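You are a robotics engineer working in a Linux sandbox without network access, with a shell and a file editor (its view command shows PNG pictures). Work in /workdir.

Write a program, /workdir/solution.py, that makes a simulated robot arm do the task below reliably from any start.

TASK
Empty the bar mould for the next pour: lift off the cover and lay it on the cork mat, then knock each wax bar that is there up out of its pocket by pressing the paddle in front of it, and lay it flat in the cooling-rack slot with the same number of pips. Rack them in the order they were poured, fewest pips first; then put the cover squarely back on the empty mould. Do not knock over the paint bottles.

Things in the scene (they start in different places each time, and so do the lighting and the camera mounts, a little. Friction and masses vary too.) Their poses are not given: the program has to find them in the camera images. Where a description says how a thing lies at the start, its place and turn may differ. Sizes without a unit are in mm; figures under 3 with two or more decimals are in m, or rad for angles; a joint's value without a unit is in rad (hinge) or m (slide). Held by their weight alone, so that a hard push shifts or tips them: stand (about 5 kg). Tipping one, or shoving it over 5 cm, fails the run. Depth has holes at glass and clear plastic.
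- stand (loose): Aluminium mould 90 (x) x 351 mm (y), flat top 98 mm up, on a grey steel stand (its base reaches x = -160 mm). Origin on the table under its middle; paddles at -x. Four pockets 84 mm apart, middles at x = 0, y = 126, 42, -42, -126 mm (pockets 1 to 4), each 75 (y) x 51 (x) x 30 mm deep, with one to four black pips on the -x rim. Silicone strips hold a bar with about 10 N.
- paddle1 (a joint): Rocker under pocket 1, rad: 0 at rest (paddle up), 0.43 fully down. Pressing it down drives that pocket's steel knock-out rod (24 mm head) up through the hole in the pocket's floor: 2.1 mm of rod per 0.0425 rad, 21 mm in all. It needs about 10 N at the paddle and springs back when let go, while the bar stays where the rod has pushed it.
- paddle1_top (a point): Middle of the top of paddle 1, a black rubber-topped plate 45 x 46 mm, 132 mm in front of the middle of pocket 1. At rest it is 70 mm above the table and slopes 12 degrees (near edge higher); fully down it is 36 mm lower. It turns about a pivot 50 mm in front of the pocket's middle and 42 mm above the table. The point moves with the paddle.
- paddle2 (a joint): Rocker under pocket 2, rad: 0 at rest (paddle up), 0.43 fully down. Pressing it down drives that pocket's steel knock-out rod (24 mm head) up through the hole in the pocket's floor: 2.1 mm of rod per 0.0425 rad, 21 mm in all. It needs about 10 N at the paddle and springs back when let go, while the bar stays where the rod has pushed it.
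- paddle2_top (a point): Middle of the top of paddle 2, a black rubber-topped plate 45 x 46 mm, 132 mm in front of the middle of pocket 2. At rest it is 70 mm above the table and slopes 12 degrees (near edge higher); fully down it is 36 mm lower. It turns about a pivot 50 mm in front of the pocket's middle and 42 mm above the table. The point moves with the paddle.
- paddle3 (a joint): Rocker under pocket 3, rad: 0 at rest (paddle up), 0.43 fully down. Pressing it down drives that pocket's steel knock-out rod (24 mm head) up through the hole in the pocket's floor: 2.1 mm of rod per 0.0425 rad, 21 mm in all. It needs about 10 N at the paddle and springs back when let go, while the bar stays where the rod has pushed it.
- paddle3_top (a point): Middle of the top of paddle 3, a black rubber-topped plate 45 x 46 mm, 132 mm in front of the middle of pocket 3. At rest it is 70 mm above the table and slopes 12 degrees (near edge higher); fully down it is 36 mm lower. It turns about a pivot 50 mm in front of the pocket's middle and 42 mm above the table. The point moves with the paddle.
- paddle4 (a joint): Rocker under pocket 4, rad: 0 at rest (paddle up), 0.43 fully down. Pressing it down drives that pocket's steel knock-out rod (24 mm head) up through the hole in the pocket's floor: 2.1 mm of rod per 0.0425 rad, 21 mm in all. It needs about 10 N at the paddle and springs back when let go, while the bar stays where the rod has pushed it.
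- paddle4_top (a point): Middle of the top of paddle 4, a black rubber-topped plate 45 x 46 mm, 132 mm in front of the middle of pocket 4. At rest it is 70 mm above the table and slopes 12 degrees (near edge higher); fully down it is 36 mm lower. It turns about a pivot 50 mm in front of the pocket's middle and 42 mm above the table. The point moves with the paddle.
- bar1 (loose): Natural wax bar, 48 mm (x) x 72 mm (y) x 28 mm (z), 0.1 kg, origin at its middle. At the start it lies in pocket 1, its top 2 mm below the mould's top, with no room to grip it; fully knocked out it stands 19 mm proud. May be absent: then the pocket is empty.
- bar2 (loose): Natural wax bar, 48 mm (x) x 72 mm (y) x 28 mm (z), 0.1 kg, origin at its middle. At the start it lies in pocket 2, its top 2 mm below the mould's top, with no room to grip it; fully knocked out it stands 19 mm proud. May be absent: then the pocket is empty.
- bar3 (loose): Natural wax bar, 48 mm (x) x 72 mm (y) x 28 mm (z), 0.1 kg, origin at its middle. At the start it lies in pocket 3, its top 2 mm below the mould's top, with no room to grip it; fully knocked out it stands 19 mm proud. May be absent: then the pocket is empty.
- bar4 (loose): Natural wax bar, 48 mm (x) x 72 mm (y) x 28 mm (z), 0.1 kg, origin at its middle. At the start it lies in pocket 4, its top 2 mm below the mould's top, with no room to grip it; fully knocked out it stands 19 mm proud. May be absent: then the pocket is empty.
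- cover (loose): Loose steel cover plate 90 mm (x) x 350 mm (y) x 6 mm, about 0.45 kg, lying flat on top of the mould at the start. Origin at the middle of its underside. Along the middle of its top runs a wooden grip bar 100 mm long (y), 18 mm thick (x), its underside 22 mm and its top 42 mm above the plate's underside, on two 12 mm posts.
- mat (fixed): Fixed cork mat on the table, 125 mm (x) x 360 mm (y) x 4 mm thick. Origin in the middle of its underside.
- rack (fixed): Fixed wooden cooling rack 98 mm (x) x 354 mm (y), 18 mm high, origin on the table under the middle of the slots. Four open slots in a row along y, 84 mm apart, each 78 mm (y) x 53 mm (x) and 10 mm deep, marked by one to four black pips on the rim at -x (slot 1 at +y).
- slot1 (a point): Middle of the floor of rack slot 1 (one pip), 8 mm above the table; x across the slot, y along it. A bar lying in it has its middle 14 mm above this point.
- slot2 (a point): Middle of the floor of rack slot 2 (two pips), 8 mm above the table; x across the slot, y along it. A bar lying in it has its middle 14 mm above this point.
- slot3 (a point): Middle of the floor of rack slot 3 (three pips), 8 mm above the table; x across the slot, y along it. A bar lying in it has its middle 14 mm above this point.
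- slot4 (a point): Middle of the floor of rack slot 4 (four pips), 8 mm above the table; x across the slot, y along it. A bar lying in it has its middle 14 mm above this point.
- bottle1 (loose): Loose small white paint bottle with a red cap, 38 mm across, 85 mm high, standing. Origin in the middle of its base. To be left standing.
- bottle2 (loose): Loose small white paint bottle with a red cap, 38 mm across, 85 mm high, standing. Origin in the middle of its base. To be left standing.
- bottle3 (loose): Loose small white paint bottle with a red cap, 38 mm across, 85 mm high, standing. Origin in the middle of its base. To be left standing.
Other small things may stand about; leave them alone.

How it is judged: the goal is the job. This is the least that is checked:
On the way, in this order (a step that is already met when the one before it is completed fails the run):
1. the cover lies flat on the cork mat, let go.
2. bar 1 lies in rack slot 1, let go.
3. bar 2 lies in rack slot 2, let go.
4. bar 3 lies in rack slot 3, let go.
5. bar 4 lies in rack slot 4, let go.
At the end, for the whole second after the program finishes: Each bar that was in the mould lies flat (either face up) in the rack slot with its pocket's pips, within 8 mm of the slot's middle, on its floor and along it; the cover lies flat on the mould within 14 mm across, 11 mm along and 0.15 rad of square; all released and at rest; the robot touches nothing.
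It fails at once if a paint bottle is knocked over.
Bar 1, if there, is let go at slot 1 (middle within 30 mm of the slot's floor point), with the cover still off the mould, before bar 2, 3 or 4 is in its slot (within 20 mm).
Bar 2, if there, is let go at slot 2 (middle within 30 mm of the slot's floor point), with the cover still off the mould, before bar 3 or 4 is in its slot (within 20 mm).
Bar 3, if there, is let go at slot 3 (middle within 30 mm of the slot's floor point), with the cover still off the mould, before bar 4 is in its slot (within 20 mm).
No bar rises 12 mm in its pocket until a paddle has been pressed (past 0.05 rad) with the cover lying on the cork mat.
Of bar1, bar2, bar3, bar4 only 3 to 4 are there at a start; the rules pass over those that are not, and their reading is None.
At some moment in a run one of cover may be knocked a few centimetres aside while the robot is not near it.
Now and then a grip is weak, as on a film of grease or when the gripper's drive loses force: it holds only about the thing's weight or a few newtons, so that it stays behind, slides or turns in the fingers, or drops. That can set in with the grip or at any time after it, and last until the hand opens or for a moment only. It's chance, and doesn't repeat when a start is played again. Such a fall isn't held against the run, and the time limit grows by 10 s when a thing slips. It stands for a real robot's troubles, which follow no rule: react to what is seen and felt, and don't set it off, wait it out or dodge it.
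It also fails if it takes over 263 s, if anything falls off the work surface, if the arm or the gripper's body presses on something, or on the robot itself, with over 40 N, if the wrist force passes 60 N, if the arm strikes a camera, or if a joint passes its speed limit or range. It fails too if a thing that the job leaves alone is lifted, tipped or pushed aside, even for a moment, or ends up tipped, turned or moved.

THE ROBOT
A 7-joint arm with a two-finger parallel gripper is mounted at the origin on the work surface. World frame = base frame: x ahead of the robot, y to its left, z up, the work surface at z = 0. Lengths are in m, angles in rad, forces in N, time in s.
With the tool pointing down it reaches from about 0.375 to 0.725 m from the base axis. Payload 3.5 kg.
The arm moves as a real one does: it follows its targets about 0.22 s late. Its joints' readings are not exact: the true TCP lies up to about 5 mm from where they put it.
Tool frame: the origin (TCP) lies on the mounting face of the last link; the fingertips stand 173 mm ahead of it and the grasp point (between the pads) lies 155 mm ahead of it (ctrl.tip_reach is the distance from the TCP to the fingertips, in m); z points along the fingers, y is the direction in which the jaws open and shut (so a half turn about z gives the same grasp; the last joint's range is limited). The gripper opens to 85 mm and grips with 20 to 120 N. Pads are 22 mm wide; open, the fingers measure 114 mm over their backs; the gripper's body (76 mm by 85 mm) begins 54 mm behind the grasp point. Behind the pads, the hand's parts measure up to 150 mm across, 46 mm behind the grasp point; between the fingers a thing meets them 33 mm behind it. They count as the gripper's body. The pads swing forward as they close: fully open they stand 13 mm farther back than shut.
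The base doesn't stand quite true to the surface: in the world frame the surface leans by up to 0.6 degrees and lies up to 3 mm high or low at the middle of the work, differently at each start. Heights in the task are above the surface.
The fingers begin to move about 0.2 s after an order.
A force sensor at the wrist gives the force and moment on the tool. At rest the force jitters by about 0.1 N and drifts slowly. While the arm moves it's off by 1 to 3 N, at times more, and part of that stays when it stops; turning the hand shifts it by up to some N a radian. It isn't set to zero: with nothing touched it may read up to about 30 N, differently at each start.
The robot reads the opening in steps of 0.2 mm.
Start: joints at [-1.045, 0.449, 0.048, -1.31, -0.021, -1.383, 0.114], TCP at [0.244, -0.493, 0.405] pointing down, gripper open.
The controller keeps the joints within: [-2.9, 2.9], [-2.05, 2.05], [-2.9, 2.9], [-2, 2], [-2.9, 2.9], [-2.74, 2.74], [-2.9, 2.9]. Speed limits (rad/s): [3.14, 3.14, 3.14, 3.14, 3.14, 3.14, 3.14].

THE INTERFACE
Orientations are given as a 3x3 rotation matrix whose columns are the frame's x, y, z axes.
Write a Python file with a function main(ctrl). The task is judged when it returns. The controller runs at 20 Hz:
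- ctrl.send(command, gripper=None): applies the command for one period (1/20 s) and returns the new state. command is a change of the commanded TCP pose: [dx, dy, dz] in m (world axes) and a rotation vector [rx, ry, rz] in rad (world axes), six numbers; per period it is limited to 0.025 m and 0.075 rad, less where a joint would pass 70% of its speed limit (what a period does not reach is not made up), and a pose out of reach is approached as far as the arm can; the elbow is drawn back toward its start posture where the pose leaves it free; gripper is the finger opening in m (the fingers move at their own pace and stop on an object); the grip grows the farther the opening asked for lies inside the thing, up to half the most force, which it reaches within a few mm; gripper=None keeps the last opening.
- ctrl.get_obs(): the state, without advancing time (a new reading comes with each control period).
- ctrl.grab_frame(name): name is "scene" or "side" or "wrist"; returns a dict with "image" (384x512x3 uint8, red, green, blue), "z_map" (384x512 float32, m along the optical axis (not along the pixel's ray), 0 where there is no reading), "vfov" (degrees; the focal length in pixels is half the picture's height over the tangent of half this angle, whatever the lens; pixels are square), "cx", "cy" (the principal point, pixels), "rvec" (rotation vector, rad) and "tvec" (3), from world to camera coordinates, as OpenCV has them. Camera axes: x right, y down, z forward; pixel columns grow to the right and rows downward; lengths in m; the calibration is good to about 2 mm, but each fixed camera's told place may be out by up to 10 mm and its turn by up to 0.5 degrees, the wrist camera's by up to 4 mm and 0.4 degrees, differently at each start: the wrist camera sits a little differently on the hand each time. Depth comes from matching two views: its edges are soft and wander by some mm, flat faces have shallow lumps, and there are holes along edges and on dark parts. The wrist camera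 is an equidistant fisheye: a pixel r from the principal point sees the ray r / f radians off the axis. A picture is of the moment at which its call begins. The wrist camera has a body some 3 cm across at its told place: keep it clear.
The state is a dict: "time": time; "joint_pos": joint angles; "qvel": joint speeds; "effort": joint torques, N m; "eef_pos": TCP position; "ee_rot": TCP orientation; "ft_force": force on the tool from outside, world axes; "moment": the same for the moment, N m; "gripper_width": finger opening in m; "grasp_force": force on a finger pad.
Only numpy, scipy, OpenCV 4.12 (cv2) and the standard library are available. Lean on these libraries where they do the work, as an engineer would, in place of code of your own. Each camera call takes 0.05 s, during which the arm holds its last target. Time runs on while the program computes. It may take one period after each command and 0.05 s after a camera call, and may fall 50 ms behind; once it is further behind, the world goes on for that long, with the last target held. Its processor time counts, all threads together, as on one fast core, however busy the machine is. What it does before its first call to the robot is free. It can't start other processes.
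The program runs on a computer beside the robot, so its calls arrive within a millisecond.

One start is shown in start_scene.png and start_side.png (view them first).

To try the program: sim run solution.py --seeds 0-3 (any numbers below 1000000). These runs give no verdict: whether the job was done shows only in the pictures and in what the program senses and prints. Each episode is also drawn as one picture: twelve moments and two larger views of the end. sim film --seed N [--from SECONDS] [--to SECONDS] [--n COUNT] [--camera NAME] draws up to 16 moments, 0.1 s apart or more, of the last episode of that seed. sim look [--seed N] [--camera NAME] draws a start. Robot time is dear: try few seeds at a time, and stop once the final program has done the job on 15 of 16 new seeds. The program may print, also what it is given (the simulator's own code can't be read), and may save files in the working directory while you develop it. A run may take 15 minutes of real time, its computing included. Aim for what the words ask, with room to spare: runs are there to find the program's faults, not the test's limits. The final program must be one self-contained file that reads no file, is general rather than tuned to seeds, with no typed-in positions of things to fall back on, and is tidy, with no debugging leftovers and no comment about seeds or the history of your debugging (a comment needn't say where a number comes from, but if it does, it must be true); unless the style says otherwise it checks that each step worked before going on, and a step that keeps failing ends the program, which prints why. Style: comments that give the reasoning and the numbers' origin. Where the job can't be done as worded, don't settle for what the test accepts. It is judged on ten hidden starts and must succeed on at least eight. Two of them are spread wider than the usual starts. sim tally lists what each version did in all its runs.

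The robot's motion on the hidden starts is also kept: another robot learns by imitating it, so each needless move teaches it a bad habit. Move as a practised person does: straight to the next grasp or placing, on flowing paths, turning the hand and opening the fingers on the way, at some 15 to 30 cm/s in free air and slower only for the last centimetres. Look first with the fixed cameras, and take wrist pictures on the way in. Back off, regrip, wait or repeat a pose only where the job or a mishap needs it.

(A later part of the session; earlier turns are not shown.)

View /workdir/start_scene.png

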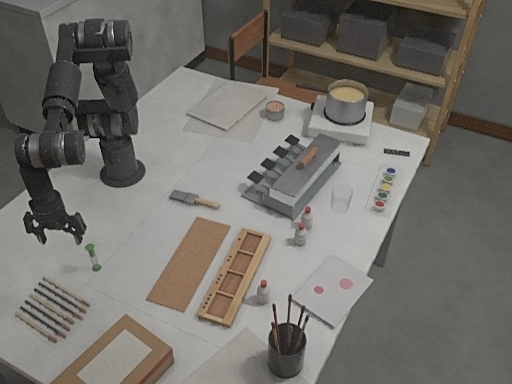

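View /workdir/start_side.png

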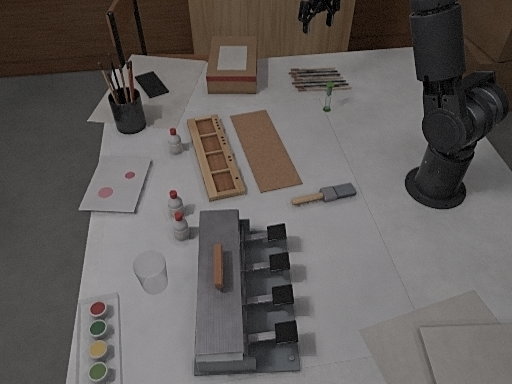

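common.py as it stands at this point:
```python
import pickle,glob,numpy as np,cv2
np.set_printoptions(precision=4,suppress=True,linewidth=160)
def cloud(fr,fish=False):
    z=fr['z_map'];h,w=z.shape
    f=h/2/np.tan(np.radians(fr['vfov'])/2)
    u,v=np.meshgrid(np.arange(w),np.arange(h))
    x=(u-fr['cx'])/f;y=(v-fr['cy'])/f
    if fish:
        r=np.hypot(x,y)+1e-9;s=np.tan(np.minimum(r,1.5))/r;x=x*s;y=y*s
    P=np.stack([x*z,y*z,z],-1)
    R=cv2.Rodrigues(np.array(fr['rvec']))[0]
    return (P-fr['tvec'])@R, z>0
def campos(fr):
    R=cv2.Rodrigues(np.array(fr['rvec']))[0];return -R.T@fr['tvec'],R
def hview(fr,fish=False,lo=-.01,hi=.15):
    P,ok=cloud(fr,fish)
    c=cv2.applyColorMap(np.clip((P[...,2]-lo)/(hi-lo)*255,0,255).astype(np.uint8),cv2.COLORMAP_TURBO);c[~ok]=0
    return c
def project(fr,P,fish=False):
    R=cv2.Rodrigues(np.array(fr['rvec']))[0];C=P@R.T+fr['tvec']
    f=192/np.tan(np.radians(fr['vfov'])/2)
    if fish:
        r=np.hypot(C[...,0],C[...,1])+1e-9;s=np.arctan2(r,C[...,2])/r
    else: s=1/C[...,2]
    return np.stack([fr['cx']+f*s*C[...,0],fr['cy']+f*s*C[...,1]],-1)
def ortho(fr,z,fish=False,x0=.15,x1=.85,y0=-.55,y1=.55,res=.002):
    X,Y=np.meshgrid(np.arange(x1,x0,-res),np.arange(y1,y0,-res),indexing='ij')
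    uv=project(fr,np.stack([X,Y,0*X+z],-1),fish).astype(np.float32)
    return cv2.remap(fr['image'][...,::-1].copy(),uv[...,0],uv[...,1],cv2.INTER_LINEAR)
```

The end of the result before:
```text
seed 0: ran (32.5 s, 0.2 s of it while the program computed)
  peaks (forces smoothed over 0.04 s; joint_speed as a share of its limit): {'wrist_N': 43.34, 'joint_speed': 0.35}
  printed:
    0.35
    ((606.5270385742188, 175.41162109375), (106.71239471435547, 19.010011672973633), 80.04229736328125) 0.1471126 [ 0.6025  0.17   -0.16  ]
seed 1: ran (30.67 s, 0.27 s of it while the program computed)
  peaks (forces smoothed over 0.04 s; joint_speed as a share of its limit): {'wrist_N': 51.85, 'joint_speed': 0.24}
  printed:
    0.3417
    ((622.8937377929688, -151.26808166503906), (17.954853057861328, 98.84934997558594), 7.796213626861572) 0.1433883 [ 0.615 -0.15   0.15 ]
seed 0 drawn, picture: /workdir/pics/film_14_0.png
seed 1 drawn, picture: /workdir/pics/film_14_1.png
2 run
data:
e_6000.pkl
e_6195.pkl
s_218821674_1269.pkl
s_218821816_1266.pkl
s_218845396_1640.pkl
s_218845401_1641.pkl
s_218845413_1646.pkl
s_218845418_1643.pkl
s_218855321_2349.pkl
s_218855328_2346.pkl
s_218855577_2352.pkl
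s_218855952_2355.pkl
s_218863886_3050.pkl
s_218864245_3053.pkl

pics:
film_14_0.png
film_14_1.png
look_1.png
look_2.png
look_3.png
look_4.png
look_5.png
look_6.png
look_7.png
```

```bash
cd /workdir; python3 -c "
from common import *
for k in ('6000','6195'):
    log,pics,o=pickle.load(open(f'data/e_{k}.pkl','rb'))
    t=[]
    for tag,n,fr,ob in pics:
        if n!='wrist' or tag in('start','in3','above3','grip'):continue
        im=fr['image'][...,::-1].copy();cv2.putText(im,tag,(5,20),0,.6,(0,255,0),2);t.append(im)
    while len(t)%4:t.append(0*t[0])
    cv2.imwrite(f'm{k}.png',np.vstack([np.hstack(t[i:i+4]) for i in range(0,len(t),4)]))
"
```

View /workdir/m6000.png

View /workdir/m6195.png

View /workdir/pics/film_14_1.png

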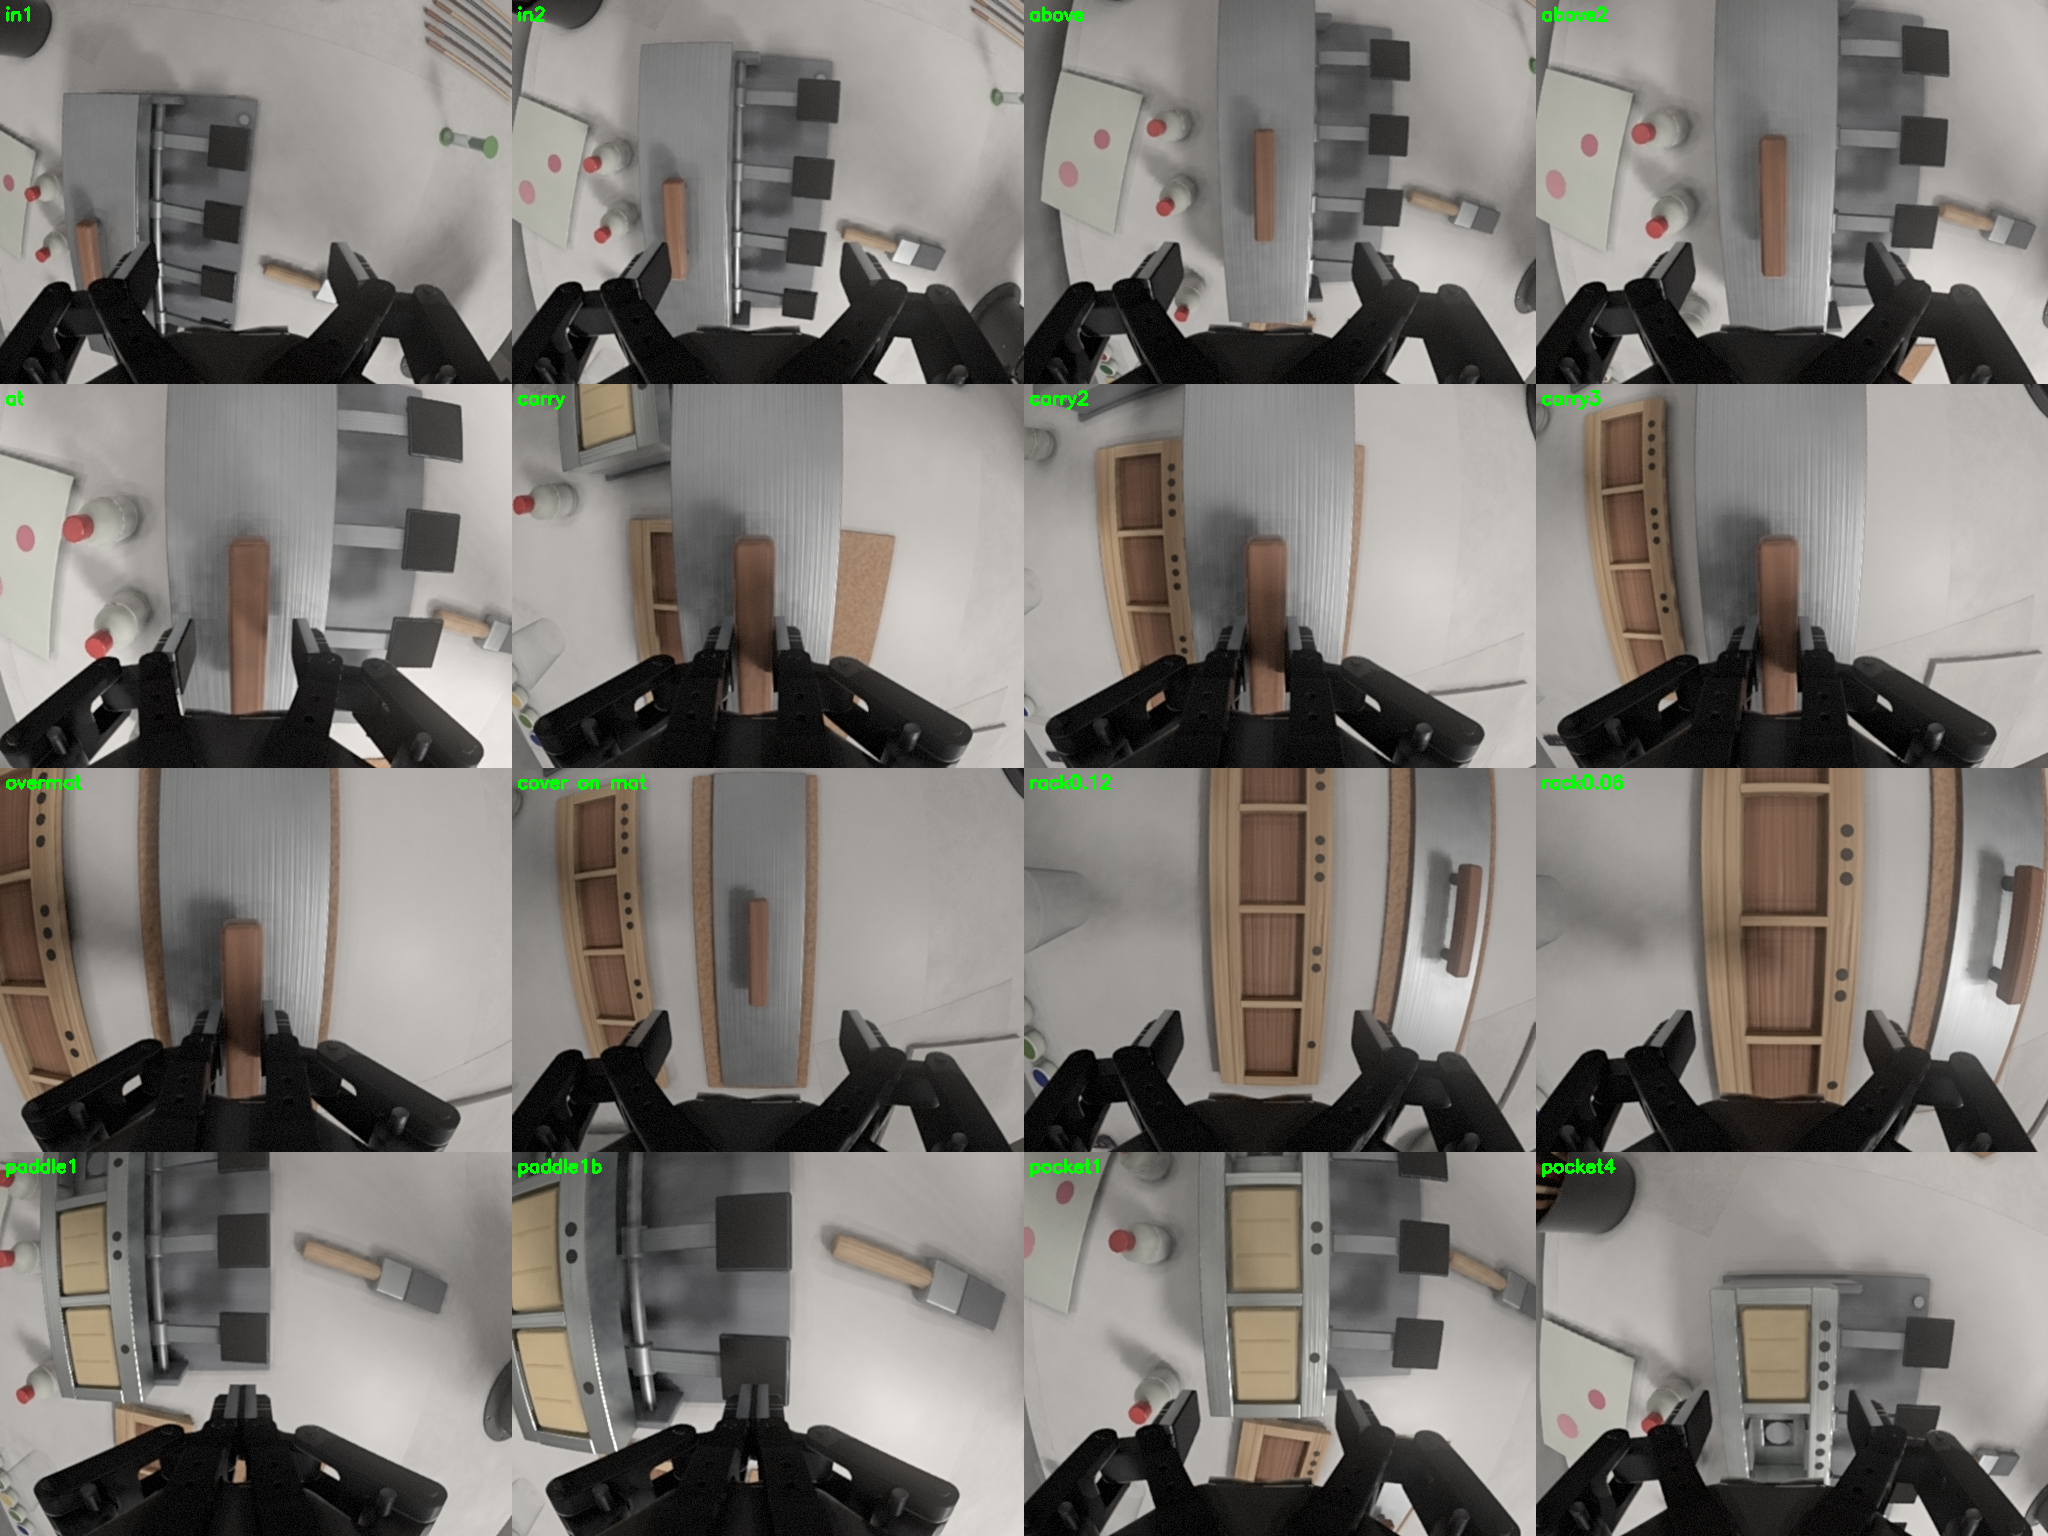

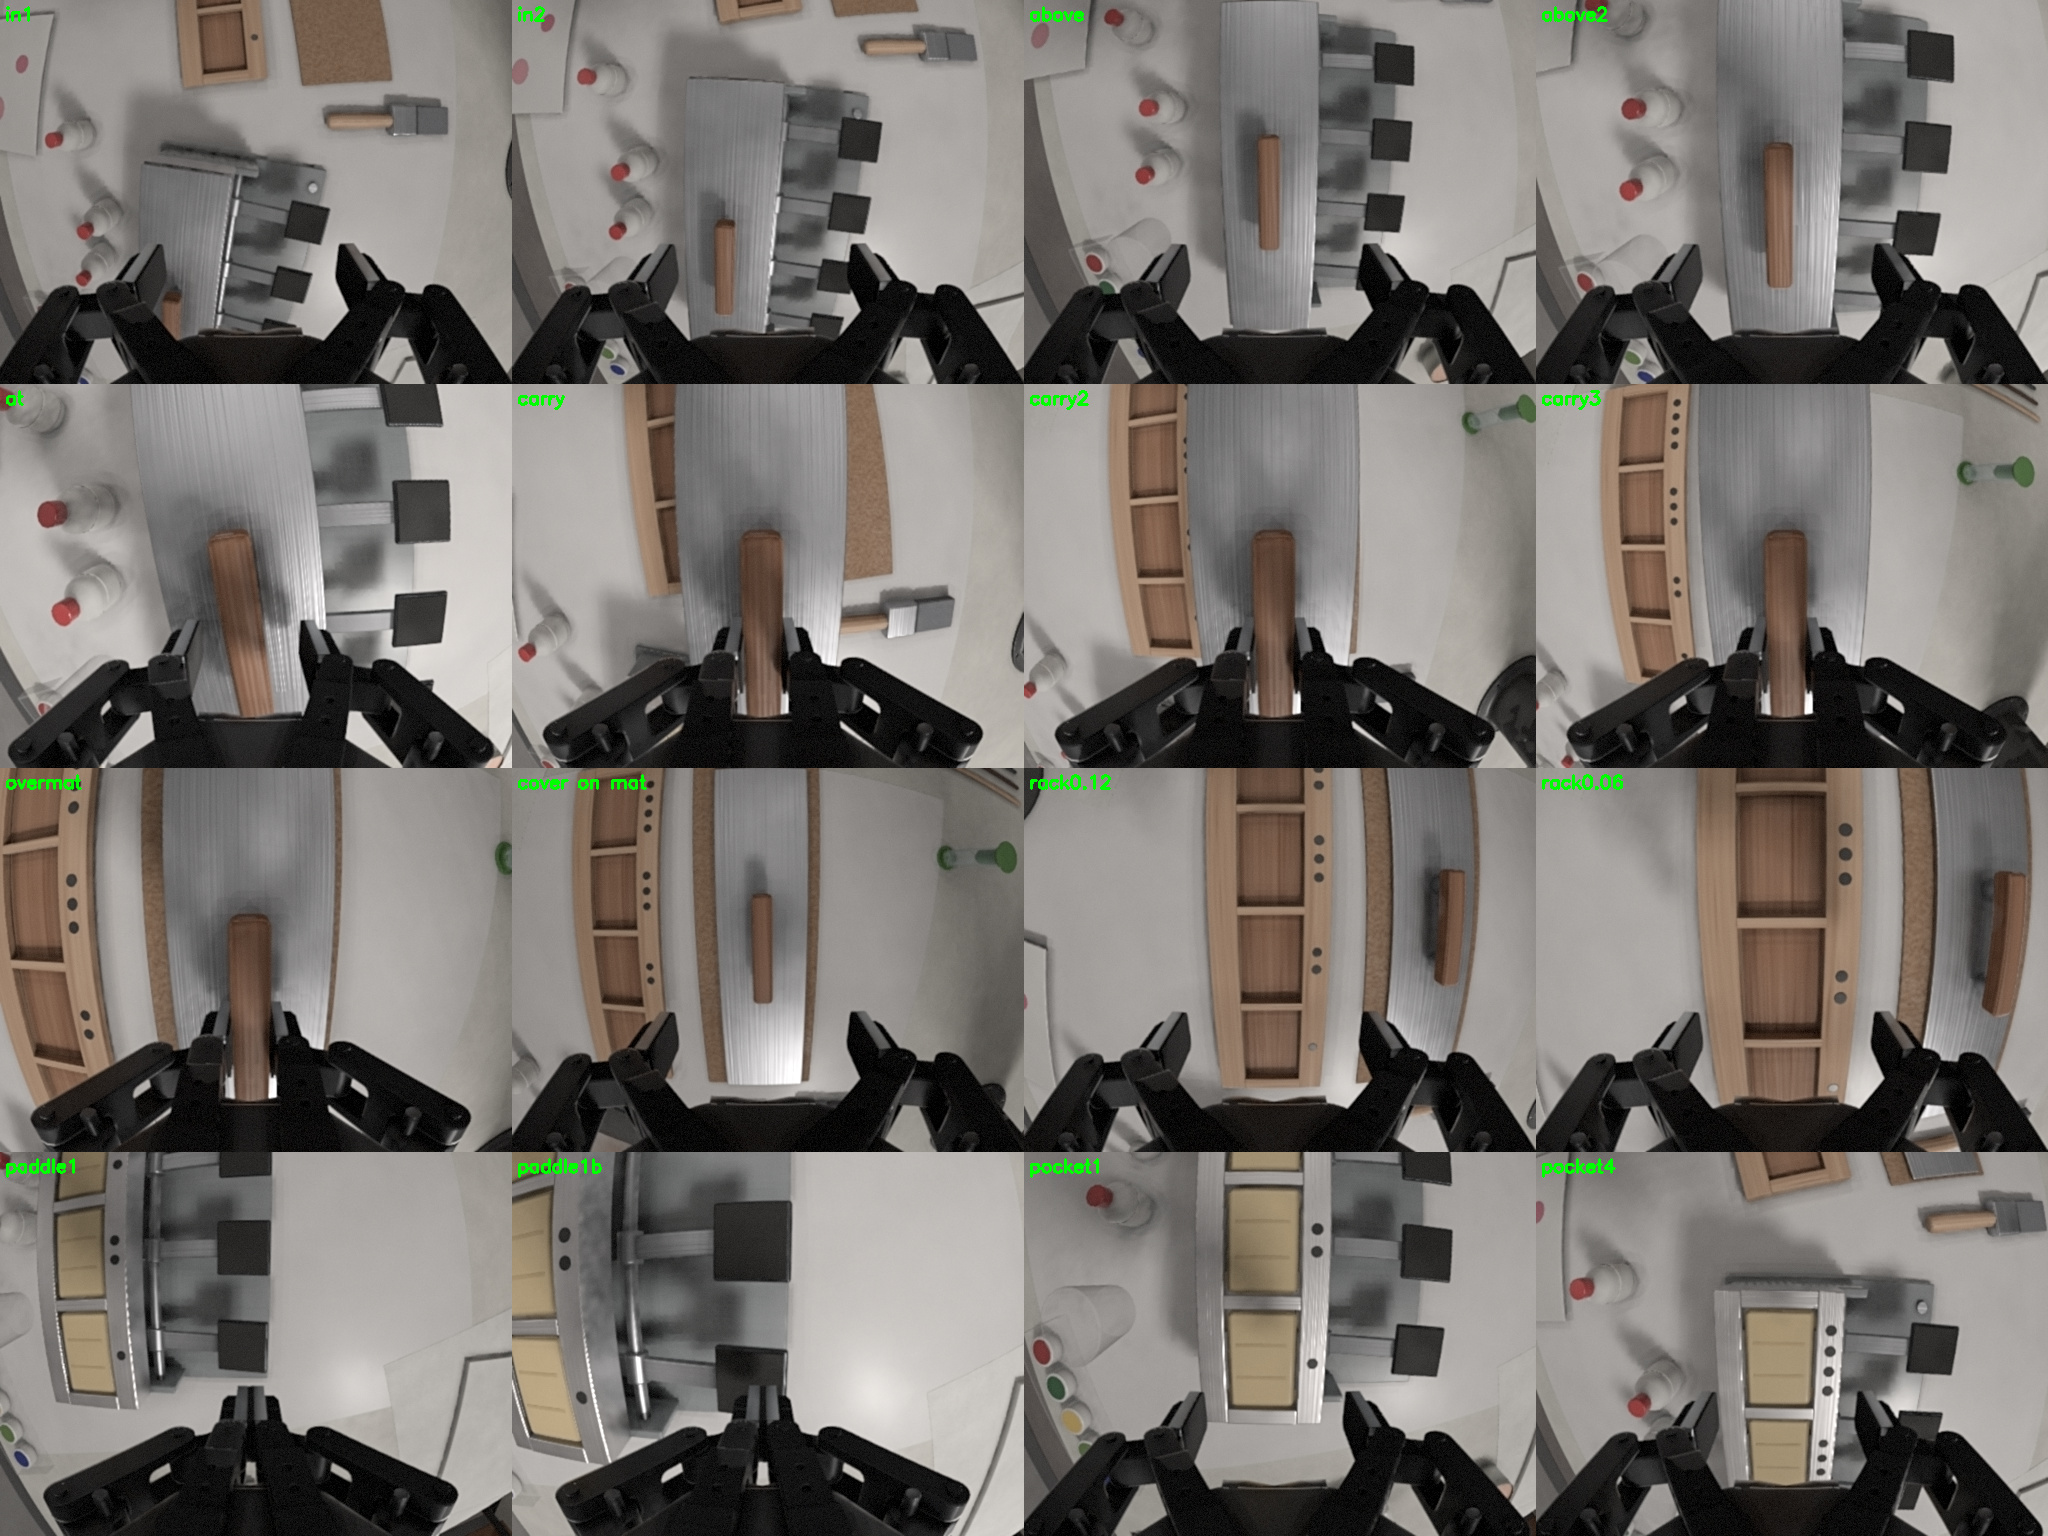

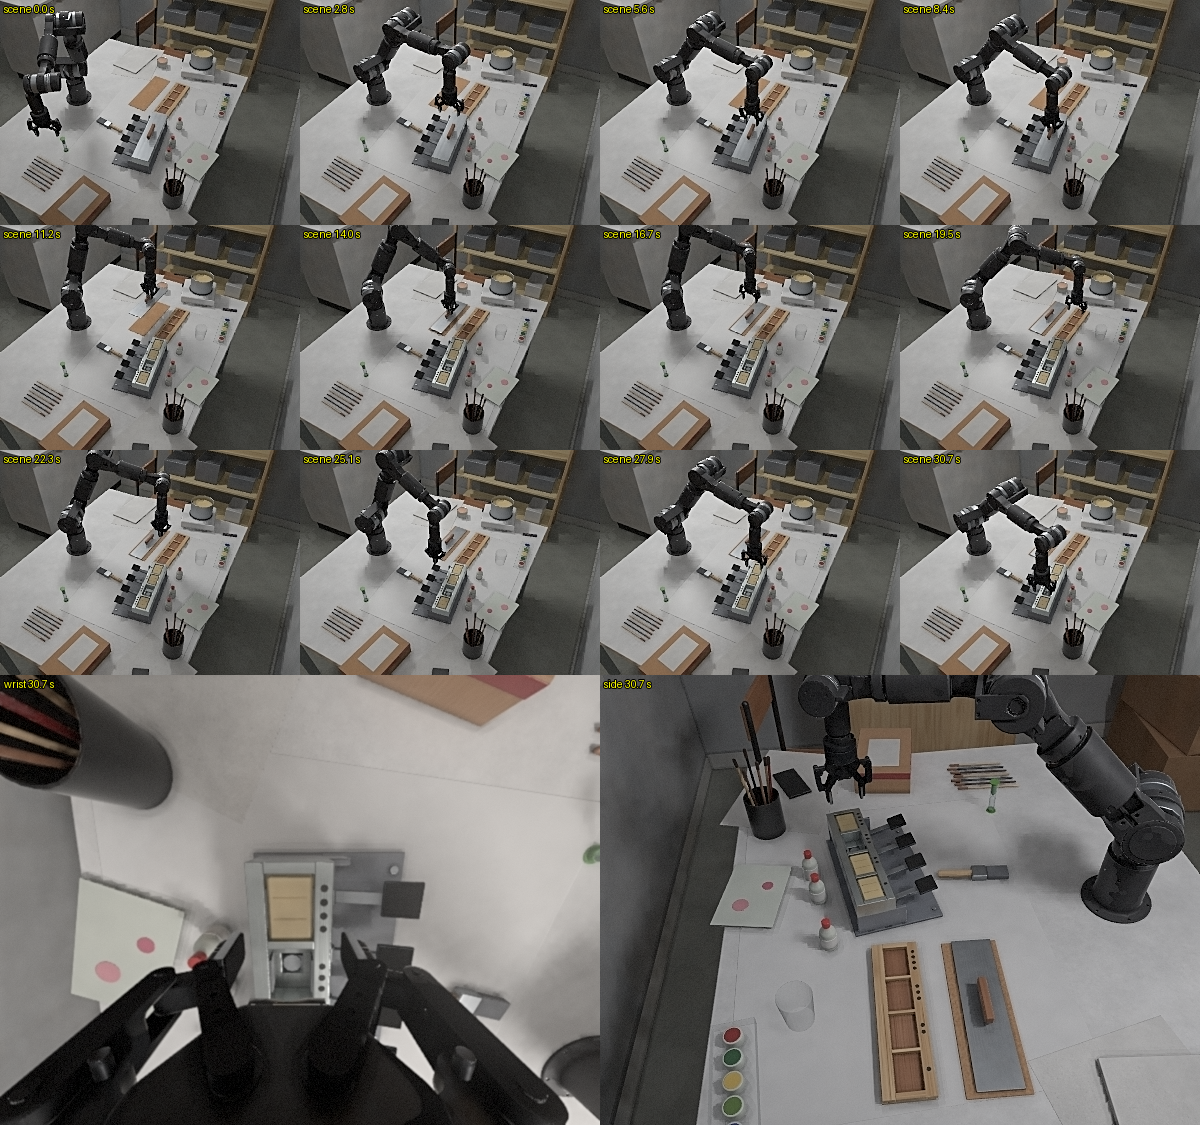

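```bash
cd /workdir; python3 -c "
from common import *
for k in ('6000','6195'):
    log,pics,o=pickle.load(open(f'data/e_{k}.pkl','rb'))
    for i,(c,ob) in enumerate(log):
        t=ob['time'];R=ob['ee_rot'];tip=ob['eef_pos']+R[:,2]*.1734
        if k=='6000' and (i%6==0 and t<17 or t<1 or 6.3<t<8.4 or 13<t<15) or k=='6195' and np.linalg.norm(ob['ft_force']-log[0][1]['ft_force'])>9: print('%.2f'%t,(c[:3]*1000).round(1),((tip-c[:3])*1000).round(1),(R[:2,2]*1000).round(1),ob['ft_force'].round(1),ob['moment'].round(2),round(ob['gripper_width']*1000,1),round(ob['grasp_force'],1))
    print()
"
```

```text
0.39 [ 245.2 -491.9  230.1] [-0.1 -0.3  0. ] [3.9 2.5] [ 0.9 -6.3 -2.9] [ 0.    0.   -0.02] 85.4 0.0
0.44 [ 247.5 -489.8  230.1] [-2.4 -2.4 -0. ] [3.9 2.5] [ 1.  -6.3 -3. ] [ 0.01 -0.01 -0.01] 85.4 0.0
0.49 [ 251.4 -486.2  230.2] [-6.3 -6.   0.1] [2.8 1.5] [ 0.7 -6.5 -2.9] [0.01 0.01 0.01] 85.4 0.0
0.54 [ 256.7 -481.3  230.4] [-11.1 -10.7   0.4] [ 1.6 -0. ] [ 0.8 -6.2 -2.5] [-0.02  0.02 -0.02] 85.4 0.0
0.59 [ 263.6 -474.9  230.6] [-16.8 -15.7   0.5] [ 0.1 -0.7] [ 0.4 -6.6 -2.8] [-0.02  0.01  0.01] 85.4 0.0
0.64 [ 272.  -467.1  230.8] [-22.8 -20.9   0.5] [-1.2 -0.8] [ 0.2 -6.5 -3.2] [-0.01  0.04 -0.01] 85.4 0.0
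0.69 [ 281.2 -458.7  231. ] [-28.  -25.7   0.4] [-2.  -1.2] [ 0.2 -6.5 -3.6] [-0.01  0.04 -0.02] 85.4 0.0
0.74 [ 290.4 -450.2  231.3] [-31.8 -29.3   0.3] [-2.4 -1.4] [ 0.5 -6.  -3.6] [-0.02  0.01  0.  ] 85.4 0.0
0.79 [ 299.5 -441.7  231.5] [-34.5 -31.9   0.3] [-2.7 -1.5] [ 0.5 -6.3 -2.8] [-0.01  0.02 -0.01] 85.4 0.0
0.84 [ 308.7 -433.2  231.8] [-36.5 -33.8   0.3] [-3.  -1.8] [ 0.5 -6.4 -2.3] [0.01 0.02 0.01] 85.4 0.0
0.89 [ 317.9 -424.7  232. ] [-37.9 -35.1   0.4] [-3.2 -2. ] [ 0.6 -6.7 -2.8] [-0.01  0.01 -0.  ] 85.4 0.0
0.94 [ 327.1 -416.2  232.3] [-38.5 -35.9   0.4] [-3.2 -2. ] [ 0.4 -5.5 -2.9] [0.   0.01 0.01] 85.4 0.0
0.99 [ 336.2 -407.7  232.5] [-38.9 -36.3   0.4] [-3.1 -1.9] [ 1.1 -6.5 -2.8] [ 0.02 -0.02  0.01] 85.4 0.0
1.29 [ 391.3 -356.8  234. ] [-39.3 -37.2   0.4] [-2.8 -2. ] [ 0.7 -6.2 -1.5] [ 0.03 -0.01  0.01] 85.4 0.0
1.59 [ 446.4 -305.9  235.5] [-40.1 -36.8   1.1] [-1.8 -2.9] [ 0.  -4.7 -3.5] [ 0.04 -0.02  0.01] 85.4 0.0
1.89 [ 501.4 -255.   236.9] [-40.2 -37.    1.3] [-1.6 -2.6] [ 0.6 -6.3 -1.8] [0.03 0.   0.02] 85.4 0.0
2.24 [ 565.6 -195.6  238.7] [-43.  -37.4   1.5] [-6.4 -1. ] [ 2.1 -5.2 -3.3] [0.03 0.03 0.  ] 85.4 0.0
2.59 [ 613.5 -151.3  240. ] [-26.7 -22.5   2. ] [-1.7 -1.4] [ 1.2 -4.6 -2.8] [ 0.06 -0.04  0.01] 85.4 0.0
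2.94 [ 615. -150.  240.] [-2.9 -1.   1.9] [-3.3 -1.5] [ 0.4 -6.2 -2.6] [ 0.02 -0.04  0.01] 85.4 0.0
3.24 [ 615. -150.  240.] [-1.2 -0.4  1.4] [-4.2 -1.8] [ 0.9 -5.9 -2.8] [ 0.03 -0.02  0.02] 85.4 0.0
3.59 [ 615.  -150.   214.3] [-0.7 -1.  24.4] [-2.6 -1.8] [ 1.1 -6.  -2.8] [ 0.   -0.02  0.04] 85.4 0.0
3.89 [ 615. -150.  180.] [-0.6 -0.7 19.9] [-4.3 -1.2] [ 0.6 -6.4 -3.1] [ 0.02 -0.01  0.03] 85.4 0.0
4.19 [ 615. -150.  180.] [-1.  -0.6  3. ] [-4.2 -1.3] [ 0.8 -6.4 -2.8] [ 0.01 -0.02  0.03] 85.4 0.0
4.54 [ 616.4 -150.2  180. ] [-2.6 -0.3  1.4] [-4.4 -1.3] [ 0.6 -6.2 -3. ] [ 0.02 -0.03  0.03] 85.4 0.0
4.84 [ 622.9 -151.3  180. ] [-5.2 -0.3  0.6] [-7.  -0.8] [ 1.2 -6.1 -2.6] [ 0.01 -0.01  0.03] 59.0 0.0
5.14 [ 622.9 -151.3  180. ] [-1.5 -1.8  1.1] [-3.7 -1.2] [ 1.1 -6.2 -2.4] [ 0.03 -0.02  0.02] 49.9 0.0
5.49 [ 622.9 -151.3  176.3] [-1.  -0.3  4.9] [-4.4 -1.7] [ 1.1 -6.2 -2.8] [ 0.02 -0.03  0.02] 49.9 0.0
5.79 [ 622.9 -151.3  150. ] [-0.6 -0.5 20.1] [-3.4 -1.6] [ 0.9 -6.  -2.9] [ 0.02 -0.01  0.03] 49.9 0.0
6.09 [ 622.9 -151.3  122.6] [-1.  -0.5 19.5] [-4.6 -1.2] [ 1.1 -5.7 -2.8] [ 0.02 -0.02  0.03] 49.9 0.0
6.34 [ 622.9 -151.3  117.4] [-1.2 -0.5  6.3] [-4.9 -1.1] [ 0.3 -6.1 -3.4] [ 0.02 -0.01  0.02] 49.9 0.0
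6.39 [ 622.9 -151.3  117.4] [-1.2 -0.5  4.6] [-4.8 -1.2] [ 0.6 -5.9 -2.7] [ 0.01 -0.03  0.04] 49.9 0.0
6.44 [ 622.9 -151.3  117.4] [-1.2 -0.5  3.4] [-4.7 -1.2] [ 1.2 -5.8 -2.9] [ 0.02 -0.03  0.04] 49.9 0.0
6.49 [ 622.9 -151.3  117.4] [-1.2 -0.5  2.7] [-4.5 -1.2] [ 1.2 -6.3 -3.2] [ 0.02 -0.01  0.04] 49.9 0.0
6.54 [ 622.9 -151.3  117.4] [-1.1 -0.5  2.2] [-4.4 -1.3] [ 1.  -6.  -2.8] [ 0.04 -0.01  0.05] 49.9 0.0
6.59 [ 622.9 -151.3  117.4] [-1.1 -0.5  1.9] [-4.3 -1.3] [ 1.3 -6.1 -2.9] [ 0.02 -0.01  0.04] 49.9 0.0
6.64 [ 622.9 -151.3  117.4] [-1.1 -0.5  1.7] [-4.3 -1.3] [ 1.1 -6.1 -2.7] [ 0.02 -0.03  0.03] 49.9 0.0
6.69 [ 622.9 -151.3  117.4] [-1.1 -0.5  1.6] [-4.3 -1.3] [ 1.1 -6.  -2.3] [ 0.04 -0.01  0.04] 49.9 0.0
6.74 [ 622.9 -151.3  117.4] [-1.1 -0.5  1.5] [-4.3 -1.3] [ 1.1 -6.1 -2.5] [ 0.03 -0.01  0.03] 49.9 0.0
6.79 [ 622.9 -151.3  117.4] [-1.1 -0.5  1.4] [-4.3 -1.3] [ 1.4 -6.1 -2.7] [ 0.02 -0.01  0.02] 49.9 0.0
6.89 [ 622.9 -151.3  117.4] [-1.2 -0.5  1.3] [-4.4 -1.3] [ 1.  -6.2 -2.6] [ 0.02 -0.01  0.02] 49.9 0.0
6.94 [ 622.9 -151.3  117.4] [-1.2 -0.5  1.3] [-4.5 -1.3] [ 1.4 -5.8 -2.7] [ 0.02 -0.01  0.03] 49.9 0.0
6.99 [ 622.9 -151.3  117.4] [-1.2 -0.5  1.2] [-4.5 -1.2] [ 1.3 -5.9 -2.7] [ 0.02 -0.01  0.03] 49.9 0.0
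7.04 [ 622.9 -151.3  117.4] [-1.3 -0.5  1.2] [-4.6 -1.2] [ 1.3 -5.9 -2.7] [ 0.03 -0.04  0.02] 49.9 0.0
7.09 [ 622.9 -151.3  117.4] [-1.3 -0.5  1.2] [-4.7 -1.2] [ 1.3 -6.1 -2.7] [ 0.02 -0.02  0.03] 44.0 0.0
7.14 [ 622.9 -151.3  117.4] [-1.3 -0.5  1.2] [-4.8 -1.2] [ 1.3 -6.1 -2.7] [ 0.02 -0.03  0.04] 36.7 0.0
7.19 [ 622.9 -151.3  117.4] [-1.3 -0.5  1.1] [-4.8 -1.2] [ 0.8 -6.  -2.6] [ 0.03 -0.02  0.02] 29.3 0.0
7.24 [ 622.9 -151.3  117.4] [-1.8 -0.5  1.1] [-6.3 -1.2] [ 0.8 -9.2 -2. ] [-0.25  0.12  0.03] 21.8 0.6
7.29 [ 622.9 -151.3  117.4] [-2.4 -0.6  1.3] [-7.7 -1. ] [ 0.8 -7.1 -3.7] [ 0.06 -0.08  0.03] 16.9 59.3
7.34 [ 622.9 -151.3  117.4] [-2.1 -0.7  1.3] [-6.9 -1.2] [ 0.8 -5.5  5.7] [ 0.13 -0.05  0.11] 16.9 61.2
7.39 [ 622.9 -151.3  117.4] [-2.1 -0.7  1.3] [-6.9 -1.4] [ 0.6 -6.1  3.2] [ 0.1  -0.04  0.12] 16.9 60.8
7.44 [ 622.9 -151.3  117.4] [-2.1 -0.7  1.3] [-6.9 -1.5] [ 0.5 -6.2  3. ] [ 0.12 -0.07  0.09] 16.9 60.8
7.49 [ 622.9 -151.3  117.4] [-2.1 -0.7  1.3] [-6.9 -1.5] [ 0.8 -6.2  2.6] [ 0.1  -0.04  0.08] 16.9 60.7
7.54 [ 622.9 -151.3  117.4] [-2.1 -0.7  1.3] [-6.8 -1.5] [ 0.8 -6.3  2.5] [ 0.1  -0.04  0.09] 16.9 60.7
7.59 [ 622.9 -151.3  117.4] [-2.1 -0.7  1.3] [-6.8 -1.5] [ 0.8 -6.3  2.4] [ 0.09 -0.06  0.09] 16.9 60.6
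7.64 [ 622.9 -151.3  117.4] [-2.1 -0.7  1.3] [-6.7 -1.5] [ 0.8 -6.3  2.3] [ 0.07 -0.05  0.09] 16.9 60.6
7.69 [ 622.9 -151.3  117.4] [-2.1 -0.7  1.3] [-6.7 -1.5] [ 0.8 -6.3  2. ] [ 0.06 -0.04  0.09] 16.9 60.6
7.74 [ 622.9 -151.3  117.4] [-2.1 -0.7  1.3] [-6.6 -1.5] [ 0.8 -6.3  2.4] [ 0.08 -0.01  0.12] 16.9 60.6
7.79 [ 622.9 -151.3  117.4] [-2.1 -0.7  1.3] [-6.6 -1.5] [ 0.6 -6.5  2.1] [0.06 0.   0.15] 16.9 60.6
7.84 [ 622.9 -151.3  117.4] [-2.1 -0.7  1.3] [-6.5 -1.5] [ 0.6 -6.2  2.1] [ 0.05 -0.    0.16] 16.9 60.6
7.89 [ 622.9 -151.3  117.4] [-2.1 -0.7  1.3] [-6.4 -1.4] [ 0.8 -6.6  2.1] [ 0.04 -0.    0.2 ] 16.9 60.5
7.94 [ 622.9 -151.3  117.4] [-2.1 -0.7  1.3] [-6.5 -1.5] [ 0.8 -6.5  3.4] [ 0.04 -0.02  0.22] 16.9 60.6
7.99 [ 622.9 -151.3  117.4] [-2.1 -0.7  1.3] [-6.5 -1.5] [ 0.9 -6.4  3.3] [0.06 0.01 0.21] 16.9 60.6
8.04 [ 622.9 -151.3  117.4] [-2.1 -0.7  1.3] [-6.5 -1.5] [ 0.6 -6.8  3.2] [ 0.04 -0.02  0.22] 16.9 60.7
8.14 [ 622.9 -151.3  117.8] [-2.1 -0.7  0.8] [-6.5 -1.5] [ 0.7 -6.5  3.2] [ 0.06 -0.01  0.2 ] 16.9 60.7
8.19 [ 622.9 -151.3  119.1] [-2.1 -0.7 -0.4] [-6.5 -1.5] [ 0.6 -6.3  2.7] [ 0.04 -0.01  0.24] 16.9 60.6
8.24 [ 622.9 -151.3  121.1] [-2.1 -0.7 -2.5] [-6.5 -1.4] [ 0.5 -6.7  1.4] [ 0.02 -0.    0.23] 16.9 60.5
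8.29 [ 622.9 -151.3  124.1] [-2.1 -0.6 -5.4] [-6.5 -1. ] [ 0.4 -6.5 -2.2] [0.01 0.01 0.15] 16.9 60.0
8.34 [ 622.9 -151.3  127.8] [-2.  -0.4 -9. ] [-6.5 -0.3] [ 1.2 -6.4 -8.1] [ 0.03 -0.02  0.04] 16.9 59.2
8.39 [ 622.9 -151.3  132.4] [ -2.   -0.3 -13. ] [-7.2  0. ] [ 0.9 -6.3 -8. ] [ 0.06 -0.05  0.02] 16.9 59.2
8.59 [ 622.9 -151.3  152.1] [ -1.9  -0.8 -20.7] [-8.7 -0.6] [ 0.6 -5.9 -8.4] [-0.02 -0.01  0.02] 16.9 59.2
8.89 [ 622.9 -151.3  163.4] [-0.6  0.7 -5.7] [-3.7 -0.7] [ 0.7 -6.6 -7.8] [ 0.05 -0.03  0.03] 16.9 59.2
9.19 [ 605.  -118.3  163.4] [ 13.4 -28.5   1.6] [-3.1 -2.4] [ 1.7 -7.3 -7.1] [-0.11 -0.07  0.03] 16.9 59.2
9.49 [569.3 -52.3 163.4] [ 24.3 -45.1   2.3] [-3.6 -1.5] [ 0.6 -5.7 -8.9] [ 0.03 -0.02  0.02] 16.9 59.2
9.79 [533.6  13.6 163.4] [ 25.4 -45.8   2.6] [-3.2 -1.2] [ 1.  -7.3 -6.5] [ 0.05 -0.02  0.04] 16.9 59.2
10.09 [497.9  79.6 163.4] [ 25.4 -44.3   2.7] [-2.8 -0.8] [ 1.9 -6.1 -8. ] [ 0.04 -0.02  0.03] 16.9 59.2
10.39 [462.2 145.5 163.4] [ 25.1 -44.3   2.7] [-2.5 -0.6] [ 1.2 -6.4 -8. ] [ 0.07 -0.01  0.04] 16.9 59.2
10.74 [420.5 222.5 163.4] [ 26.8 -50.1   2.7] [-3.  -0.2] [ 1.4 -7.2 -8.2] [-0.12 -0.09  0.02] 16.9 59.3
11.09 [397.5 265.  163.4] [ 10.3 -19.2   2.6] [-3.4  1.9] [-0.1 -6.5 -7.4] [ 0.11 -0.01  0.05] 16.9 59.2
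11.39 [397.5 265.  163.4] [-1.2 -1.1  2.5] [-3.3  0.9] [ 1.1 -6.  -7.9] [0.06 0.   0.04] 16.9 59.2
11.74 [397.5 265.  140.9] [ 0.   0.3 20.3] [-1.6  1.6] [ 1.3 -6.5 -6.6] [ 0.03 -0.03  0.06] 16.9 59.2
12.04 [397.5 265.   95.9] [-0.5  0.2 31.8] [-3.8  0.5] [ 1.6 -6.1 -7.6] [0.04 0.   0.05] 16.9 59.2
12.34 [397.5 265.   53.4] [-0.5  0.3 30.3] [-4.   0.3] [ 1.6 -6.7 -8.2] [ 0.03 -0.04  0.06] 16.9 59.2
12.64 [397.5 265.   43.4] [-1.  -0.1  7.5] [-4.9 -0.3] [ 0.7 -6.1 -8. ] [ 0.04 -0.03  0.04] 16.9 59.2
12.94 [397.5 265.   43.4] [-1.1 -0.2  1.8] [-4.3 -0. ] [ 1.1 -6.1 -7.8] [ 0.05 -0.02  0.05] 16.9 59.2
13.04 [397.5 265.   43.4] [-1.3 -0.4  1.4] [-4.7 -0.3] [ 0.8 -6.2 -7.6] [ 0.04 -0.03  0.05] 16.9 59.2
13.14 [397.5 265.   43.3] [-1.6 -0.6  1.2] [-5.2 -0.7] [ 0.9 -6.1 -7.4] [ 0.03 -0.04  0.04] 16.9 59.2
13.19 [397.5 265.   43.1] [-1.7 -0.7  1.4] [-5.4 -0.9] [ 0.7 -6.2 -7.9] [ 0.06 -0.03  0.04] 16.9 59.2
13.24 [397.5 265.   42.6] [-1.8 -0.8  1.7] [-5.6 -1. ] [ 0.9 -6.3 -7.6] [ 0.03 -0.02  0.07] 16.9 59.2
13.29 [397.5 265.   42.1] [-1.9 -0.9  2.1] [-5.8 -1.2] [ 0.8 -5.9 -7.6] [ 0.05 -0.04  0.06] 16.9 59.2
13.34 [397.5 265.   41.3] [-1.9 -1.   2.6] [-5.9 -1.3] [ 1.1 -5.9 -7.6] [ 0.04 -0.02  0.05] 16.9 59.2
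13.39 [397.5 265.   40.4] [-2.  -1.   3.2] [-5.9 -1.3] [ 0.9 -6.  -7.7] [ 0.05 -0.03  0.06] 16.9 59.2
13.44 [397.5 265.   39.4] [-1.9 -1.   3.7] [-5.9 -1.3] [ 0.6 -6.4 -7.7] [ 0.04 -0.01  0.06] 16.9 59.2
13.49 [397.5 265.   38.4] [-1.9 -0.9  4.2] [-5.8 -1.2] [ 0.6 -6.1 -7.6] [ 0.04 -0.02  0.03] 16.9 59.2
13.54 [397.5 265.   37.4] [-1.7 -0.7  4.6] [-5.4 -0.9] [ 0.9 -6.  -7.6] [ 0.04 -0.05  0.05] 16.9 59.2
13.59 [397.5 265.   36.4] [-1.5 -0.6  4.9] [-5.2 -0.7] [ 0.9 -6.6 -7.8] [ 0.04 -0.05  0.07] 16.9 59.2
13.64 [397.5 265.   35.4] [-1.4 -0.5  5.1] [-5.  -0.5] [ 0.9 -6.2 -8.1] [ 0.04 -0.02  0.03] 16.9 59.2
13.69 [397.5 265.   34.4] [-1.2 -0.3  5.3] [-4.7 -0.2] [ 1.  -6.1 -8. ] [ 0.04 -0.03  0.06] 16.9 59.2
13.74 [397.5 265.   33.4] [-1.  -0.2  5.4] [-4.4  0. ] [ 1.2 -6.3 -7.6] [ 0.04 -0.03  0.05] 16.9 59.2
13.79 [397.5 265.   32.4] [-0.8 -0.   5.6] [-4.   0.3] [ 1.2 -6.  -8.2] [ 0.05 -0.03  0.06] 16.9 59.2
13.84 [397.5 265.   31.4] [-0.6  0.2  5.7] [-3.7  0.6] [ 0.9 -6.1 -8.5] [ 0.04 -0.02  0.06] 16.9 59.2
13.89 [397.5 265.   30.4] [-0.4  0.3  5.9] [-3.3  0.9] [ 0.8 -6.4 -8.2] [ 0.04 -0.03  0.06] 16.9 59.2
13.94 [397.5 265.   29.4] [-0.3  0.5  6. ] [-3.   1.2] [ 1.  -5.9 -8. ] [ 0.05 -0.06  0.05] 16.9 59.2
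13.99 [397.5 265.   28.4] [-0.3  0.5  6. ] [-3.   1.1] [ 1.4 -6.2 -7.6] [ 0.05 -0.04  0.06] 16.9 59.2
14.04 [397.5 265.   27.4] [-0.5  0.3  5.9] [-3.4  0.8] [ 1.  -6.4 -7.4] [ 0.04 -0.03  0.05] 16.9 59.2
14.09 [397.5 265.   26.4] [-0.7  0.1  5.8] [-3.7  0.6] [ 0.8 -6.  -7.5] [ 0.05 -0.02  0.04] 16.9 59.2
14.14 [397.5 265.   25.4] [-0.8  0.   5.7] [-3.9  0.4] [ 0.7 -6.1 -7.6] [ 0.02 -0.02  0.05] 16.9 59.2
14.19 [397.5 265.   24.4] [-0.9 -0.   5.6] [-4.1  0.3] [ 1.4 -6.3 -7.1] [ 0.04 -0.04  0.05] 16.9 59.2
14.24 [397.5 265.   23.4] [-1.  -0.1  5.6] [-4.2  0.2] [ 0.9 -5.9 -7.4] [ 0.06 -0.01  0.05] 16.9 59.2
14.29 [397.5 265.   22.4] [-1.  -0.2  5.5] [-4.3  0.1] [ 0.7 -5.7 -7.4] [ 0.02 -0.04  0.05] 16.9 59.2
14.34 [397.5 265.   21.4] [-1.1 -0.2  5.5] [-4.4  0. ] [ 0.4 -6.1 -7.5] [ 0.06 -0.03  0.03] 16.9 59.2
14.39 [397.5 265.   20.4] [-1.  -0.2  5.5] [-4.4  0. ] [ 0.7 -6.7 -6.6] [0.16 0.01 0.03] 16.9 59.4
14.44 [397.5 265.   19.4] [-0.9 -0.3  6. ] [-4.3 -0.1] [-0.3 -4.9 10.1] [0.53 0.42 0.04] 16.9 61.6
14.49 [397.5 265.   19.4] [-1.  -0.3  5.9] [-4.2 -0.5] [-0.4 -4.2 20.6] [0.63 0.51 0.02] 16.9 62.9
14.54 [397.5 265.   19.4] [-1.  -0.3  5.9] [-4.2 -0.7] [-2.7 -4.8 29.6] [0.49 0.96 0.01] 16.9 64.2
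14.59 [397.5 265.   19.4] [-0.9 -0.3  5.8] [-4.1 -0.7] [-4.9 -5.7 36.3] [0.37 1.41 0.  ] 16.9 65.2
14.64 [397.5 265.   19.4] [-0.9 -0.3  5.8] [-3.9 -0.6] [-6.6 -6.2 40.8] [ 0.22  1.68 -0.01] 16.9 65.8
14.69 [397.5 265.   19.4] [-0.9 -0.3  5.8] [-3.8 -0.6] [-7.4 -6.9 43.1] [0.17 1.87 0.02] 16.9 66.2
14.74 [397.5 265.   19.4] [-0.9 -0.3  5.8] [-3.8 -0.6] [-8.2 -7.1 45.3] [0.13 2.01 0.01] 16.9 66.4
14.79 [397.5 265.   19.4] [-0.9 -0.3  5.8] [-3.7 -0.6] [-8.3 -7.3 46.2] [0.08 2.08 0.02] 16.9 66.6
14.84 [397.5 265.   19.4] [-0.9 -0.3  5.8] [-3.7 -0.5] [-8.6 -7.3 47. ] [0.08 2.12 0.02] 16.9 66.8
14.89 [397.5 265.   19.4] [-0.9 -0.3  5.8] [-3.6 -0.5] [-8.7 -7.3 47. ] [ 0.06  2.18 -0.  ] 16.9 66.8
14.94 [397.5 265.   19.4] [-0.9 -0.3  5.8] [-3.6 -0.5] [-9.  -7.3 47.5] [0.05 2.18 0.  ] 16.9 66.9
14.99 [397.5 265.   19.4] [-0.9 -0.3  5.8] [-3.6 -0.5] [-9.  -7.2 47.8] [0.02 2.2  0.01] 16.9 66.9
15.09 [397.5 265.   19.4] [-0.9 -0.3  5.8] [-3.6 -0.5] [-9.2 -7.7 48.3] [0.01 2.26 0.01] 16.9 67.0
15.39 [397.5 265.   19.4] [-1.  -0.3  1.4] [-4.1  0. ] [ 0.9 -6.3 -2.8] [ 0.   -0.02  0.04] 59.9 0.0
15.69 [397.5 265.   19.4] [-1.4 -0.6  1. ] [-4.8 -0.4] [ 1.1 -6.2 -3. ] [ 0.04 -0.02  0.03] 85.1 0.0
15.99 [397.5 265.   23.6] [-1.7 -0.8 -3.3] [-5.3 -0.8] [ 0.6 -6.5 -3. ] [ 0.03 -0.01  0.03] 85.1 0.0
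16.29 [397.5 265.   81.9] [ -1.8  -0.8 -42. ] [-7.5 -2.4] [ 1.2 -5.8 -3.1] [ 0.03 -0.04  0.05] 85.1 0.0
16.59 [397.5 265.  149. ] [ -1.1   0.5 -44.2] [-6.9  0.2] [ 0.4 -5.6 -2.8] [ 0.02 -0.02  0.03] 85.1 0.0
16.89 [397.5 265.  160. ] [-1.2  0.1 -7.1] [-5.5  0.7] [ 1.4 -6.3 -2.3] [ 0.03 -0.02  0.06] 85.1 0.0

8.35 [606.5 175.4 121.1] [-2.7 -0.6  0.2] [-1.7  1.2] [1.9 8.2 2. ] [0.6  0.04 1.29] 17.3 60.1
8.40 [606.5 175.4 121.1] [-2.4 -0.5  0.3] [-0.7  1.6] [3.5 5.2 2.4] [ 0.26 -0.12  0.12] 17.0 61.1
8.45 [606.5 175.4 121.1] [-2.3 -0.5  0.3] [-0.4  1.6] [ 3.5  6.  -1.1] [ 0.23 -0.12  0.15] 17.0 60.5
8.50 [606.5 175.4 121.1] [-2.3 -0.5  0.3] [-0.3  1.5] [ 3.5  6.5 -1.4] [ 0.35 -0.08  0.15] 17.0 60.5
15.75 [ 407.5 -267.5   19.9] [-2.5 -0.5  4.3] [-1.9  1.4] [3.2 8.4 1.7] [ 0.41 -0.34  0.07] 17.0 61.1
15.80 [ 407.5 -267.5   19.9] [-2.5 -0.4  4.2] [-2.1  1.5] [ 3.3  9.2 10.1] [ 0.5  -0.38  0.05] 17.0 62.2
15.85 [ 407.5 -267.5   19.9] [-2.5 -0.5  4.2] [-2.2  1.5] [ 1.2 11.4 18.3] [ 0.89 -0.02  0.05] 17.0 63.3
15.90 [ 407.5 -267.5   19.9] [-2.5 -0.5  4.2] [-2.2  1.4] [-0.1 12.8 22.9] [1.19 0.26 0.06] 17.0 63.9
15.95 [ 407.5 -267.5   19.9] [-2.5 -0.5  4.2] [-2.1  1.4] [-1.2 14.1 26.1] [1.37 0.48 0.07] 17.0 64.3
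16.00 [ 407.5 -267.5   19.9] [-2.5 -0.5  4.2] [-2.1  1.4] [-1.9 14.7 28. ] [1.48 0.59 0.05] 17.0 64.5
16.05 [ 407.5 -267.5   19.9] [-2.5 -0.5  4.1] [-2.1  1.4] [-2.8 15.1 29.1] [1.56 0.68 0.06] 17.0 64.7
16.10 [ 407.5 -267.5   19.9] [-2.5 -0.5  4.1] [-2.1  1.4] [-2.5 15.5 30.2] [1.6  0.74 0.07] 17.0 64.8
16.15 [ 407.5 -267.5   19.9] [-2.5 -0.5  4.1] [-2.1  1.4] [-3.1 15.5 30.4] [1.64 0.79 0.05] 17.0 64.9
16.20 [ 407.5 -267.5   19.9] [-2.5 -0.5  4.1] [-2.1  1.4] [-3.2 15.6 30.6] [1.67 0.82 0.05] 17.0 64.9
16.25 [ 407.5 -267.5   19.9] [-2.4 -0.5  4.1] [-2.1  1.4] [-3.3 15.8 30.7] [1.69 0.84 0.06] 17.0 64.9
16.30 [ 407.5 -267.5   19.9] [-2.4 -0.5  4.1] [-2.1  1.4] [-3.2 15.7 30.8] [1.7  0.84 0.05] 17.0 65.0
16.35 [ 407.5 -267.5   19.9] [-2.5 -0.5  4.1] [-2.1  1.4] [-3.4 16.  31.1] [1.69 0.86 0.05] 17.0 65.0
```

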